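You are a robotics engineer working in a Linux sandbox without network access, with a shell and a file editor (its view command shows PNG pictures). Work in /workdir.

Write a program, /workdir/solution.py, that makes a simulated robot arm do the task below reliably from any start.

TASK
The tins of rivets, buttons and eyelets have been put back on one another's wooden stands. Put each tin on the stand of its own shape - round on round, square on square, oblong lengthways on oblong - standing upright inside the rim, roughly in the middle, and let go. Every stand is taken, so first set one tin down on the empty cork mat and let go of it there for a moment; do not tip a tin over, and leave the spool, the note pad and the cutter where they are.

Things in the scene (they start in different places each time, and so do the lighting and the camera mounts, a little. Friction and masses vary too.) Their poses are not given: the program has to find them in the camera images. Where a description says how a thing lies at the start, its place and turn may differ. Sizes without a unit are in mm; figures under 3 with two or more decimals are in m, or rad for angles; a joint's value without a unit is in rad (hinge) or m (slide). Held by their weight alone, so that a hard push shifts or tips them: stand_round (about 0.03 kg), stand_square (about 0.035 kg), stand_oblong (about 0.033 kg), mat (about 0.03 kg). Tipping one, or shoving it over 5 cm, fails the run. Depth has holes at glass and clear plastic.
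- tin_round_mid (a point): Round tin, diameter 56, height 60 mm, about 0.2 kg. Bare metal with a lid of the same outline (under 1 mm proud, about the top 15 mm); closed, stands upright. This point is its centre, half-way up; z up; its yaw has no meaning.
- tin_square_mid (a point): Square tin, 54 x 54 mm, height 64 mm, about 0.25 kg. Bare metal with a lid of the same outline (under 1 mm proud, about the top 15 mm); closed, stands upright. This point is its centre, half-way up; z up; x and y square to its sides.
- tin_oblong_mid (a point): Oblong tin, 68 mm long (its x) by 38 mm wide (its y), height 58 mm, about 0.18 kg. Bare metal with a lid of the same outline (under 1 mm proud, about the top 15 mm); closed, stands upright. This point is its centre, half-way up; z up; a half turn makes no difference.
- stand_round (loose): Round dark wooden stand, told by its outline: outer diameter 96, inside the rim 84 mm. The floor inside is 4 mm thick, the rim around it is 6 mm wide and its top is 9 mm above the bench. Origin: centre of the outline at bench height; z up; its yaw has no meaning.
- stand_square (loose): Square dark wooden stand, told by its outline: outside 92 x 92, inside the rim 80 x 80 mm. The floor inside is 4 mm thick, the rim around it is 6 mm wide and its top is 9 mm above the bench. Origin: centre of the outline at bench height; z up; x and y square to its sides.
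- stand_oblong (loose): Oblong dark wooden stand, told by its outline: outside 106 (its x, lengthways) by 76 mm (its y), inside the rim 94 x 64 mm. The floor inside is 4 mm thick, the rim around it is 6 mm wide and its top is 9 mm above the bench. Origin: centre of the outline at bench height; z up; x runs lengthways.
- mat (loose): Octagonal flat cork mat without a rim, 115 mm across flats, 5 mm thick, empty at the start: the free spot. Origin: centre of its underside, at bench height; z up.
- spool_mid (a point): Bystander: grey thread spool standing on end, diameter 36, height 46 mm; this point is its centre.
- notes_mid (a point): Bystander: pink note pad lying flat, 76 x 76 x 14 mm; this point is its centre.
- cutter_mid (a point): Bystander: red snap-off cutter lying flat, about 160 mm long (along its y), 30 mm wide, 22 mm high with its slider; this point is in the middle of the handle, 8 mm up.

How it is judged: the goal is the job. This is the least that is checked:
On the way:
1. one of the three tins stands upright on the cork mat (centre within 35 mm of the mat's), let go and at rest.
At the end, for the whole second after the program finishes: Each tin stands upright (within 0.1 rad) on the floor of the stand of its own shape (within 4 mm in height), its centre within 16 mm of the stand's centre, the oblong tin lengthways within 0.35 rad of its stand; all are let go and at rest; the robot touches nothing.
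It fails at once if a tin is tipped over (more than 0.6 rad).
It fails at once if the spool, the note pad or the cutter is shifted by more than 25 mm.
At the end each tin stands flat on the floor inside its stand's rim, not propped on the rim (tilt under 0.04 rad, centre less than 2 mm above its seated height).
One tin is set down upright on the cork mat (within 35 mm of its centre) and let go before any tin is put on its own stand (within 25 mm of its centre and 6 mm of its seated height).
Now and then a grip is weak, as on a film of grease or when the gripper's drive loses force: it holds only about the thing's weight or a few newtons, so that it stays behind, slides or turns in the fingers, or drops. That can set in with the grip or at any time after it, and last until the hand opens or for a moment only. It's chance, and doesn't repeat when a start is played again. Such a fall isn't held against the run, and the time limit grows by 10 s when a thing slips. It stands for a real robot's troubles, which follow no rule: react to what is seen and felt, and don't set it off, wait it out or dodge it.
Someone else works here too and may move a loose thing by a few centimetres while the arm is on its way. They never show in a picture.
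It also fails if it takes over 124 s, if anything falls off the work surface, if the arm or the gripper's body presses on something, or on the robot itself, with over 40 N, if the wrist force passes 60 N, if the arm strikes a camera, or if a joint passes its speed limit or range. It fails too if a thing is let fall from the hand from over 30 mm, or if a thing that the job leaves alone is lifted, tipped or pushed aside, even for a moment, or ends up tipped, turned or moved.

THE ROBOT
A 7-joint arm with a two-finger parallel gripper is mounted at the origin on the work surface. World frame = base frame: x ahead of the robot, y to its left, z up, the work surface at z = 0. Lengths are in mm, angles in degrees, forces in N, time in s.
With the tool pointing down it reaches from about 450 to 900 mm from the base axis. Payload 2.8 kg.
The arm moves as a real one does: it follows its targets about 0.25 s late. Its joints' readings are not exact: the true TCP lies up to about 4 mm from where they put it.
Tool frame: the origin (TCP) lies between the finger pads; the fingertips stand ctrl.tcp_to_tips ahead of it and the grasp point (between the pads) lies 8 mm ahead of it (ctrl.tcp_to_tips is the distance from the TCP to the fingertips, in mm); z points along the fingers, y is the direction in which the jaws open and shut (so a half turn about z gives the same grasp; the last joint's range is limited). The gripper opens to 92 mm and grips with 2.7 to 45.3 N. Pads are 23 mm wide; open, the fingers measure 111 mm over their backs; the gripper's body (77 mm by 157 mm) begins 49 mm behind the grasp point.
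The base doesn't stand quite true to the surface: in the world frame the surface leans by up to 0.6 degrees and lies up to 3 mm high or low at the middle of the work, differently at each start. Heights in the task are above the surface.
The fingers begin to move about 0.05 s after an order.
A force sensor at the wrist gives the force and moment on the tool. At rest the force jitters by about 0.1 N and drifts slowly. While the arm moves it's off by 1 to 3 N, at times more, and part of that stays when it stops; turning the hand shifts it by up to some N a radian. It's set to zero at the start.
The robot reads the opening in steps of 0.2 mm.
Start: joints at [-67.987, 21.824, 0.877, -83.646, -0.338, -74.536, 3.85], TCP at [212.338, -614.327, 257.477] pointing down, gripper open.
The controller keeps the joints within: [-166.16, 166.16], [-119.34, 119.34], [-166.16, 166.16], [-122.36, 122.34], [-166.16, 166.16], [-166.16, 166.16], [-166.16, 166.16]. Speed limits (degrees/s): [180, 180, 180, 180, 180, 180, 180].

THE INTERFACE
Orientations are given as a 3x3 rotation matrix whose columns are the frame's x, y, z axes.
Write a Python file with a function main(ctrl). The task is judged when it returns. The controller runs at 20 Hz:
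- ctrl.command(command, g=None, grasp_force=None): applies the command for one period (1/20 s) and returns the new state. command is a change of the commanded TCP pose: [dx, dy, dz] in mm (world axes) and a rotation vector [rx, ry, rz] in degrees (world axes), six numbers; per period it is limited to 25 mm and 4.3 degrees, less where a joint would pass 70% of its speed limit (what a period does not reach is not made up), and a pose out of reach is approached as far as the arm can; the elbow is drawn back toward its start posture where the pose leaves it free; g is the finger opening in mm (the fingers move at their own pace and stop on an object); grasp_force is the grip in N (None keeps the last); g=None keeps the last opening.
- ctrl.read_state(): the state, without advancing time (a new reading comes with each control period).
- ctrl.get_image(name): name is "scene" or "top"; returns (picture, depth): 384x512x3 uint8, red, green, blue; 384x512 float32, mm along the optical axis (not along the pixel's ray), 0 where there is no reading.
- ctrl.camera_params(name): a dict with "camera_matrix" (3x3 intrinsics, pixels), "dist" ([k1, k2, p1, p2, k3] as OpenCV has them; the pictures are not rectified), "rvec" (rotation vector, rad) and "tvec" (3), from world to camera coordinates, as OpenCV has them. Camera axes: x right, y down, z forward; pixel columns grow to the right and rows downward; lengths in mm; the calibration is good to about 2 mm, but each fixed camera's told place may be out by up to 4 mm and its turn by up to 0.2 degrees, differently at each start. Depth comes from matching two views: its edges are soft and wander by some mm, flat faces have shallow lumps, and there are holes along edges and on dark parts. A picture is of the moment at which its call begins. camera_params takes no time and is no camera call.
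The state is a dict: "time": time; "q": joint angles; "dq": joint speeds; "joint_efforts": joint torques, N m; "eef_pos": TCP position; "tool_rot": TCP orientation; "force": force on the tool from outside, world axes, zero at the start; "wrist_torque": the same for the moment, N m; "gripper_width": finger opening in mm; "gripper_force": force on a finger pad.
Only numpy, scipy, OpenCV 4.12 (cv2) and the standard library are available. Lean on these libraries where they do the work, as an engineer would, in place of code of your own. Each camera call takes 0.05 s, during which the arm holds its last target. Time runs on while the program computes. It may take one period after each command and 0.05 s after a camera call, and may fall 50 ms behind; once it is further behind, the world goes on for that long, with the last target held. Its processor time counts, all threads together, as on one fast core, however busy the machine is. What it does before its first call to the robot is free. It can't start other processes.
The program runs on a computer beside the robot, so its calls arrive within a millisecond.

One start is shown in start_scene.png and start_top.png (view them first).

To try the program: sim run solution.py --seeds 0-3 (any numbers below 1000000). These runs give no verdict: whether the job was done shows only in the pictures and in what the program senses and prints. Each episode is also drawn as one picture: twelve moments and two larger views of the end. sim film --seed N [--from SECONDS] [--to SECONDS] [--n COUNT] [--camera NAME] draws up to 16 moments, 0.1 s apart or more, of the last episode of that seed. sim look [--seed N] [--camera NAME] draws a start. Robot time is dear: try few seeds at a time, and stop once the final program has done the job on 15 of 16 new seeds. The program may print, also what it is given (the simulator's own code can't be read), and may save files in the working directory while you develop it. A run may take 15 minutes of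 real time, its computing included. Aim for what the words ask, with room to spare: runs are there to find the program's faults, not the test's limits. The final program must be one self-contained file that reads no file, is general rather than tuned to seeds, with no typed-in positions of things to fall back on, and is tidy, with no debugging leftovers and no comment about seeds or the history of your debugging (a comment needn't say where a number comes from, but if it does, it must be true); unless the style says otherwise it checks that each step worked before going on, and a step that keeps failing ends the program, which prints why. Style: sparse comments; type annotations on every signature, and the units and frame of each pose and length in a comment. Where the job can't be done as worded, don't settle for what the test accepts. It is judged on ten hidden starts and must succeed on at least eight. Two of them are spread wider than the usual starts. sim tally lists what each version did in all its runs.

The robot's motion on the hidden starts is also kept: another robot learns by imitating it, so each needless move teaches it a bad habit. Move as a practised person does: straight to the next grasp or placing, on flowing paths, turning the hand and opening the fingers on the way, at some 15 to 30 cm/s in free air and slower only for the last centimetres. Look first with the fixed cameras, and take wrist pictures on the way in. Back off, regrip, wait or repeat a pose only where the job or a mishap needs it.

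View /workdir/start_scene.png

View /workdir/start_top.png

```bash
cd /workdir; ls -la; sim --help; sim run --help; sim look --help; sim film --help; nproc; python3 -c "import cv2,scipy,numpy;print(cv2.__version__,scipy.__version__,numpy.__version__)"; python3 -c "import matplotlib"
```

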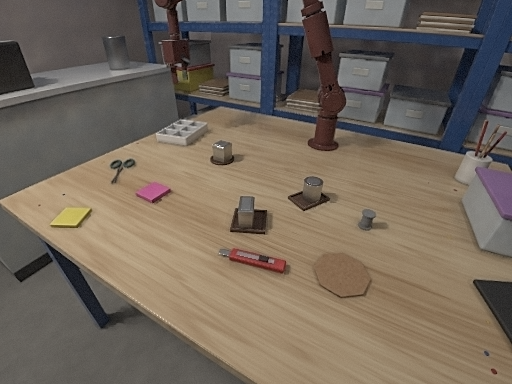

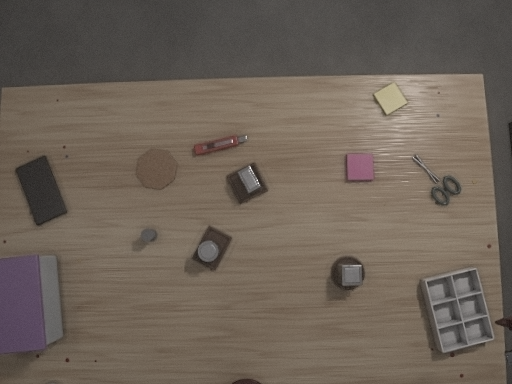

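```text
total 528
drwxr-xr-x  3 agent agent   4096 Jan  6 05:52 .
drwxr-xr-x 23 root  root    4096 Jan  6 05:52 ..
drwxr-xr-x  2 agent agent   4096 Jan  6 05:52 pics
-rw-r--r--  1 agent agent 277198 Jan  1  1970 start_scene.png
-rw-r--r--  1 agent agent 246275 Jan  1  1970 start_top.png
usage: sim [-h] {run,look,film,tally} ...

positional arguments:
  {run,look,film,tally}

options:
  -h, --help            show this help message and exit
usage: sim run [-h] [--seeds SEEDS] [--film] program

positional arguments:
  program

options:
  -h, --help     show this help message and exit
  --seeds SEEDS
  --film
usage: sim look [-h] [--seed SEED] [--camera CAMERA]

options:
  -h, --help       show this help message and exit
  --seed SEED
  --camera CAMERA
usage: sim film [-h] [--seed SEED] [--from START] [--to STOP] [--n N]
                [--camera CAMERA]

options:
  -h, --help       show this help message and exit
  --seed SEED
  --from START
  --to STOP
  --n N
  --camera CAMERA
4
4.12.0 1.16.1 2.3.5
Traceback (most recent call last):
  File "<string>", line 1, in <module>
    import matplotlib
ModuleNotFoundError: No module named 'matplotlib'
```

```bash
cd /workdir; mkdir -p data; cat > cap.py <<'E'
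import numpy as np, pickle, time, os
def main(ctrl):
    d={'state':ctrl.read_state(),'tips':ctrl.tcp_to_tips}
    for n in('top','scene'):
        d[n]=[ctrl.get_image(n) for _ in range(3)]
        d[n+'_p']=ctrl.camera_params(n)
    k=len(os.listdir('/workdir/data'))
    pickle.dump(d,open('/workdir/data/c%d_%d.pkl'%(k,os.getpid()),'wb'))
    print(k,d['tips'],d['top_p'],d['scene_p'])
    if k==0: print(d['state'])
E
sim run cap.py --seeds 0-3; ls data pics
```

```text
seed 0: ran (1.6 s)
  peaks (forces smoothed over 0.04 s; joint_speed as a share of its limit): {'wrist_N': 0.03, 'joint_speed': 0.0}
  printed:
    0 19.0 {'camera_matrix': array([[408.43416969,   0.        , 250.25134575],
           [  0.        , 408.43416969, 196.25948744],
           [  0.        ,   0.        ,   1.        ]]), 'dist': array([-0.06666656,  0.        ,  0.        ,  0.        ,  0.        ]), 'rvec': array([ 2.15741075, -2.17061897,  0.11448319]), 'tvec': array([ -32.26545675,  593.82808636, 1132.35624323])} {'camera_matrix': array([[254.79260575,   0.        , 255.61669455],
           [  0.        , 254.79260575, 193.55967267],
           [  0.        ,   0.        ,   1.        ]]), 'dist': array([-0.04904361,  0.        ,  0.        ,  0.        ,  0.        ]), 'rvec': array([ 1.26077667,  2.13990865, -1.02230536]), 'tvec': array([ 296.2295972 , -270.69227462, 1134.30622306])}
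    {'time': 0.0, 'q': array([-67.88297699,  21.82408975,   1.01424988, -83.65085587,
            -0.17579658, -74.38802069,   3.89661832]), 'dq': array([-0.06513978, -0.02777266, -0.0596605 ,  0.04991217, -0.02355381,
            0.00636112,  0.02056974]), 'joint_efforts': array([-5.61365482e-02, -2.48164119e+01, -1.08812459e+00,  1.20518073e+01,
           -5.53385131e-01, -1.16307339e-02,  1.29613729e-02]), 'eef_pos': array([ 215.79043887, -613.91877093,  257.24087289]), 'tool_rot': array([[ 3.29003982e-01, -9.44318770e-01,  4.29425776e-03],
           [-9.44325976e-01, -3.29010273e-01, -8.31455797e-04],
           [ 2.19801423e-03, -3.78162688e-03, -9.99990434e-01]]), 'force': array([0., 0., 0.]), 'wrist_torque': array([-0.00158626, -0.00102605, -0.00238598]), 'gripper_force': 0.0, 'gripper_width': 91.605}
seed 1: ran (1.6 s)
  peaks (forces smoothed over 0.04 s; joint_speed as a share of its limit): {'wrist_N': 0.02, 'joint_speed': 0.0}
  printed:
    1 19.0 {'camera_matrix': array([[408.43416969,   0.        , 250.25134575],
           [  0.        , 408.43416969, 196.25948744],
           [  0.        ,   0.        ,   1.        ]]), 'dist': array([-0.06666656,  0.        ,  0.        ,  0.        ,  0.        ]), 'rvec': array([ 2.14292186, -2.18666035,  0.11911157]), 'tvec': array([ -11.3673511 ,  592.3243571 , 1152.96154852])} {'camera_matrix': array([[254.79260575,   0.        , 255.61669455],
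           [  0.        , 254.79260575, 193.55967267],
           [  0.        ,   0.        ,   1.        ]]), 'dist': array([-0.04904361,  0.        ,  0.        ,  0.        ,  0.        ]), 'rvec': array([ 1.29436138,  2.06542954, -1.03541412]), 'tvec': array([ 259.37601544, -271.74616847, 1125.85775346])}
seed 2: ran (1.6 s)
  peaks (forces smoothed over 0.04 s; joint_speed as a share of its limit): {'wrist_N': 0.1, 'joint_speed': 0.0}
  printed:
    2 19.0 {'camera_matrix': array([[408.43416969,   0.        , 250.25134575],
           [  0.        , 408.43416969, 196.25948744],
           [  0.        ,   0.        ,   1.        ]]), 'dist': array([-0.06666656,  0.        ,  0.        ,  0.        ,  0.        ]), 'rvec': array([ 2.1886834 , -2.15399016,  0.14518909]), 'tvec': array([ -44.2206361 ,  594.42251678, 1151.47462822])} {'camera_matrix': array([[254.79260575,   0.        , 255.61669455],
           [  0.        , 254.79260575, 193.55967267],
           [  0.        ,   0.        ,   1.        ]]), 'dist': array([-0.04904361,  0.        ,  0.        ,  0.        ,  0.        ]), 'rvec': array([ 1.26744855,  2.13237669, -1.06555874]), 'tvec': array([ 320.41885031, -276.33115721, 1139.29543338])}
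seed 3: ran (1.6 s)
  peaks (forces smoothed over 0.04 s; joint_speed as a share of its limit): {'wrist_N': 0.16, 'joint_speed': 0.0}
  printed:
    3 19.0 {'camera_matrix': array([[408.43416969,   0.        , 250.25134575],
           [  0.        , 408.43416969, 196.25948744],
           [  0.        ,   0.        ,   1.        ]]), 'dist': array([-0.06666656,  0.        ,  0.        ,  0.        ,  0.        ]), 'rvec': array([ 2.19198393, -2.14249914,  0.087129  ]), 'tvec': array([ -21.48929346,  573.21730721, 1162.82744951])} {'camera_matrix': array([[254.79260575,   0.        , 255.61669455],
           [  0.        , 254.79260575, 193.55967267],
           [  0.        ,   0.        ,   1.        ]]), 'dist': array([-0.04904361,  0.        ,  0.        ,  0.        ,  0.        ]), 'rvec': array([ 1.28755976,  2.12636237, -1.03766163]), 'tvec': array([ 305.71134777, -286.41750758, 1133.80300865])}
4 run
data:
c0_871.pkl
c1_870.pkl
c2_872.pkl
c3_874.pkl

pics:
```

```bash
cd /workdir; cat > v.py <<'E'
import numpy as np, pickle, glob, cv2
def world(d,p):
    K=p['camera_matrix'];u,v=np.meshgrid(np.arange(512.),np.arange(384.))
    r=cv2.undistortPoints(np.stack([u,v],-1).reshape(-1,1,2),K,p['dist']).reshape(384,512,2)
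    R=cv2.Rodrigues(p['rvec'])[0];c=-R.T@p['tvec']
    return c+(np.dstack([r,np.ones((384,512))])@R)*d[...,None],c
if __name__=='__main__':
  for n in('top','scene'):
    rows=[]
    for f in sorted(glob.glob('data/c*.pkl'))[:4]:
        D=pickle.load(open(f,'rb'));im,d=D[n][0]
        P,c=world(d,D[n+'_p']);print(c, np.std((d-D[n][1][1])[(d>0)&(D[n][1][1]>0)&(abs(P[...,2])<5)]))
        h=cv2.applyColorMap(np.clip((P[...,2]+10)*3,0,255).astype('u1'),cv2.COLORMAP_TURBO);h[d==0]=0
        s=np.s_[90:340,70:440] if n=='top' else np.s_[100:350,80:450]
        rows.append(cv2.resize(np.hstack([im[s][...,::-1],h[s]]),None,fx=2,fy=2,interpolation=cv2.INTER_NEAREST))
    cv2.imwrite(n+'.png',np.vstack(rows))
E
python3 v.py
```

View /workdir/top.png

View /workdir/scene.png

```text
[ 467.18728408  -39.06631259 1190.00562278] 3.1770408
[ 461.97704801  -21.96132635 1210.94698493] 3.2275681
[ 459.49201095  -13.1271648  1212.38697699] 3.3741312
[ 462.85244838  -25.12663682 1210.92683987] 3.3022316
[1071.30367867  241.68150514  491.50317151] 2.730376
[1076.85486867  222.66022899  446.63586145] 2.7295158
[1090.3256234   245.65494194  477.35198445] 2.1894193
[1084.99909158  231.69198823  479.68684899] 1.9637194
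```

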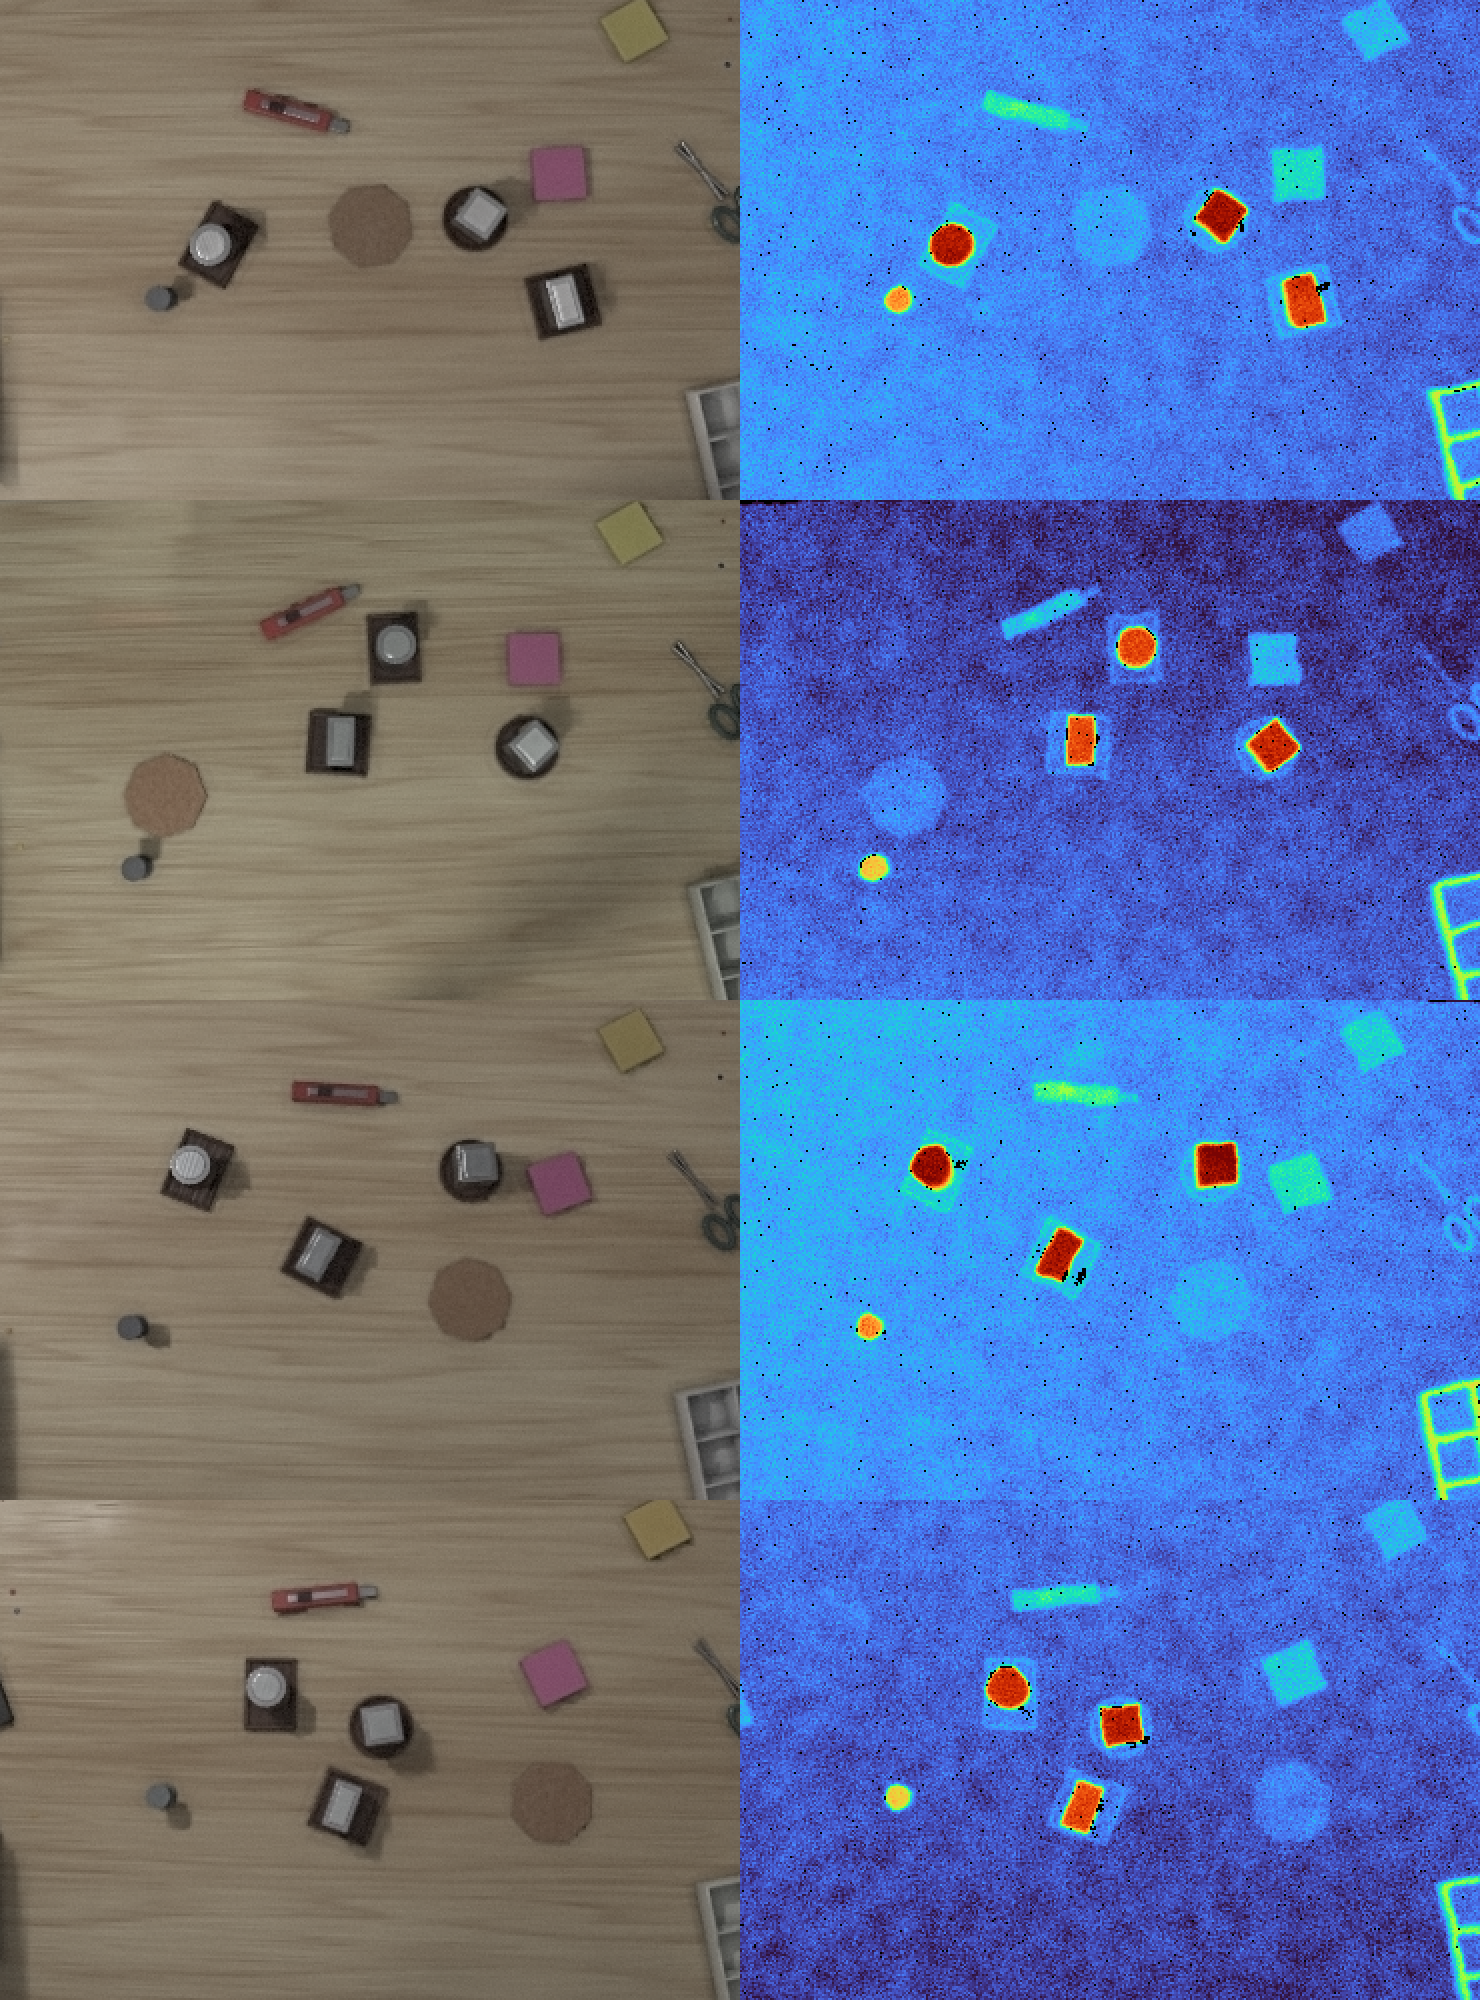

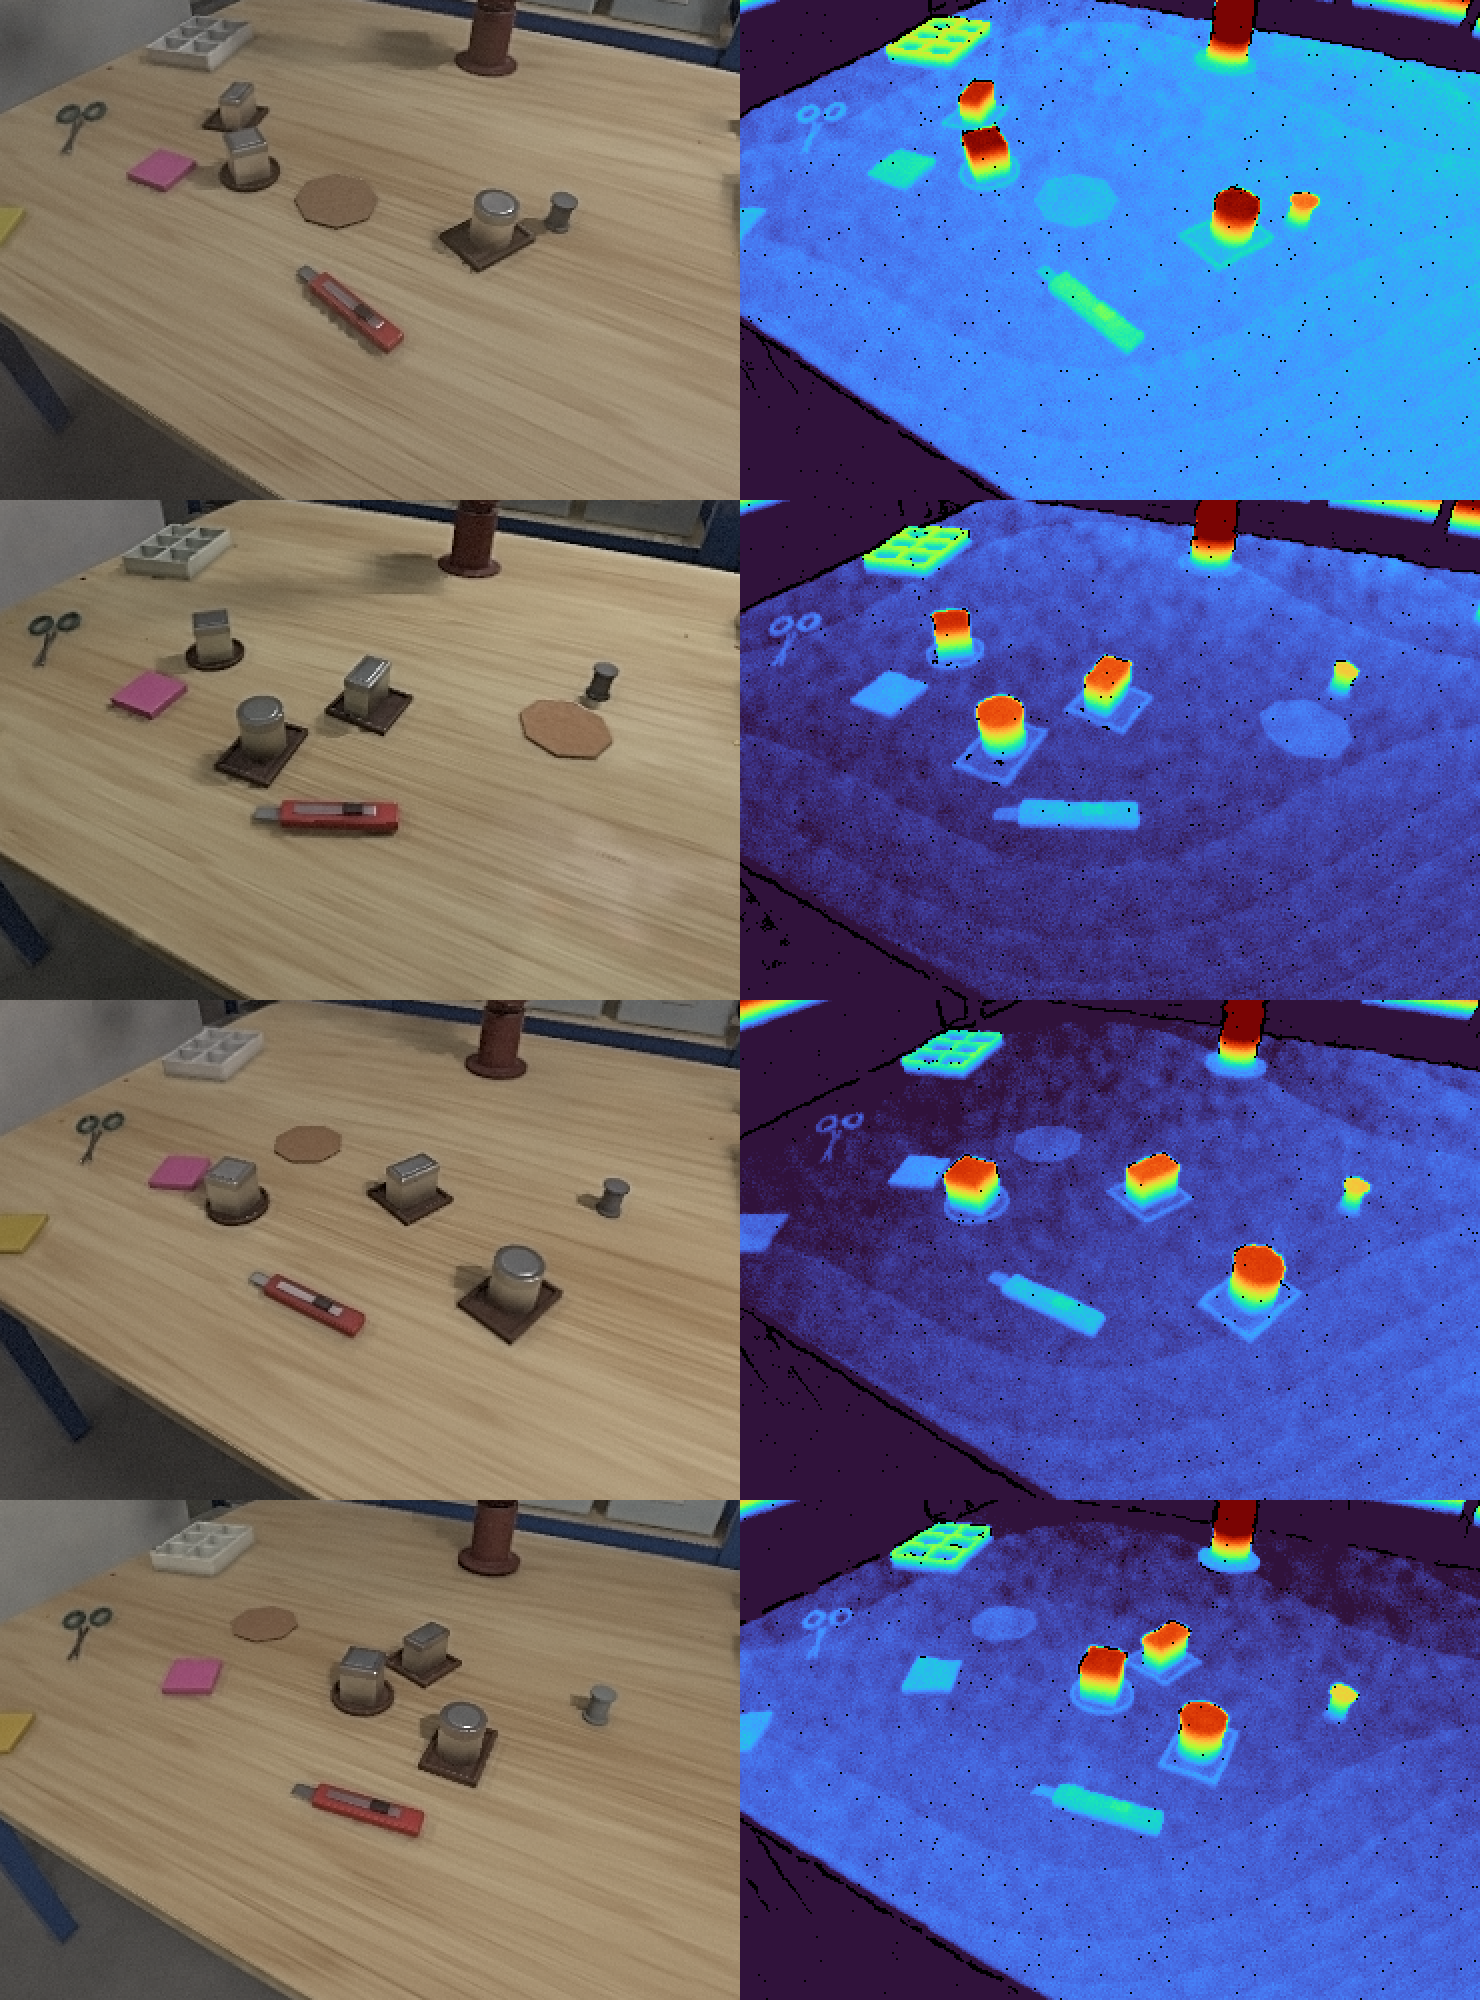

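```bash
cd /workdir; cat > v2.py <<'E'
from v import *
rows=[]
for f in sorted(glob.glob('data/c*.pkl'))[:4]:
    D=pickle.load(open(f,'rb'));row=[]
    for n in('top','scene'):
        im,d=D[n][0];p=D[n+'_p']
        P,c=world(d,p)
        r=np.hypot(P[...,0],P[...,1]);m=(d>0)&(r>350)&(r<900)&(P[...,0]>250)&(abs(P[...,1])<450)&(abs(P[...,2])<20)
        Q=P[m];k=np.ones(len(Q),bool);A=np.c_[(Q[:,0]-600),Q[:,1],np.ones(len(Q))]
        for t in(8,5,4,4):
            w=np.linalg.lstsq(A[k],Q[k,2],rcond=None)[0];k=abs(A@w-Q[:,2])<t
        print(f,n,np.degrees(w[:2]).round(2),w[2].round(1),np.std((A@w-Q[:,2])[k]).round(2))
        h=P[...,2]-(w[0]*(P[...,0]-600)+w[1]*P[...,1]+w[2])
        mm=((h>52)&(h<75)&(r>350)&(r<900)&(d>0)&(P[...,0]>250)&(abs(P[...,1])<450)).astype('u1')
        nn,L,st,_=cv2.connectedComponentsWithStats(mm)
        for i in range(1,nn):
            if st[i,4]>60:
                hh=np.percentile(h[L==i],60);s=(L==i)&(h>hh-4);print('   ',st[i,4],hh.round(1),np.round(cv2.minAreaRect(P[s][:,:2].astype('f4'))[0],1))
        X,Y=np.meshgrid(np.arange(350,900,2.),np.arange(-450,450,2.),indexing='ij')
        G=np.stack([X,Y,w[0]*(X-600)+w[1]*Y+w[2]+5],-1)
        uv=cv2.projectPoints(G.reshape(-1,3),p['rvec'],p['tvec'],p['camera_matrix'],p['dist'])[0].reshape(X.shape+(2,)).astype('f4')
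        o=cv2.remap(im,uv,None,1).astype('f4')+1;oh=cv2.remap(h.astype('f4'),uv,None,1)
        ch=np.log(o[...,0]/o[...,1]);ch-=np.median(ch);lum=o.sum(2);lum/=np.median(lum)
        cm=lambda a:cv2.applyColorMap(np.clip(a*255,0,255).astype('u1'),cv2.COLORMAP_TURBO)
        rows.append(np.hstack([cm(lum/1.3),cm(ch*3+.3),cm(oh/15+.3)]))
cv2.imwrite('a.png',np.vstack(rows))
E
python3 v2.py
```

View /workdir/a.png

```text
data/c0_871.pkl top [-0.    0.39] 3.8 1.94
    356 68.9 [ 586.8 -201.8]
    316 65.0 [547.2 171.9]
    359 61.5 [ 466.9 -314.5]
data/c0_871.pkl scene [-0.26  0.44] 5.9 1.14
    139 62.8 [ 458.7 -319.9]
    265 68.4 [ 583.1 -206.3]
    322 64.8 [540.9 169.8]
data/c1_870.pkl top [-0.55  0.16] -3.1 1.97
    273 65.4 [683.8 -76.1]
    280 63.4 [552.1   6.5]
    345 69.6 [ 537.8 -265.4]
data/c1_870.pkl scene [-0.5   0.08] -4.5 1.14
    210 68.7 [ 540.2 -272.3]
    255 62.6 [555.9   1. ]
    331 64.5 [690.8 -82.3]
data/c2_872.pkl top [0.21 0.39] 6.4 1.97
    285 64.7 [654.4 206.8]
    364 68.3 [ 664.7 -197.5]
    307 63.5 [531.   24.6]
data/c2_872.pkl scene [0.08 0.59] -4.7 1.16
    240 62.4 [527.3  25.6]
    323 68.4 [ 661.5 -199.1]
    425 64.4 [650.8 210.4]
data/c3_874.pkl top [0.57 0.04] -0.8 1.97
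    299 65.8 [603.4 124.4]
    331 69.1 [554.3 -38.5]
    296 63.3 [438.1  14.6]
data/c3_874.pkl scene [0.57 0.07] -2.0 1.15
    190 62.7 [440.1  20.3]
    297 67.9 [555.9 -32.6]
    342 64.6 [605.  130.6]
```

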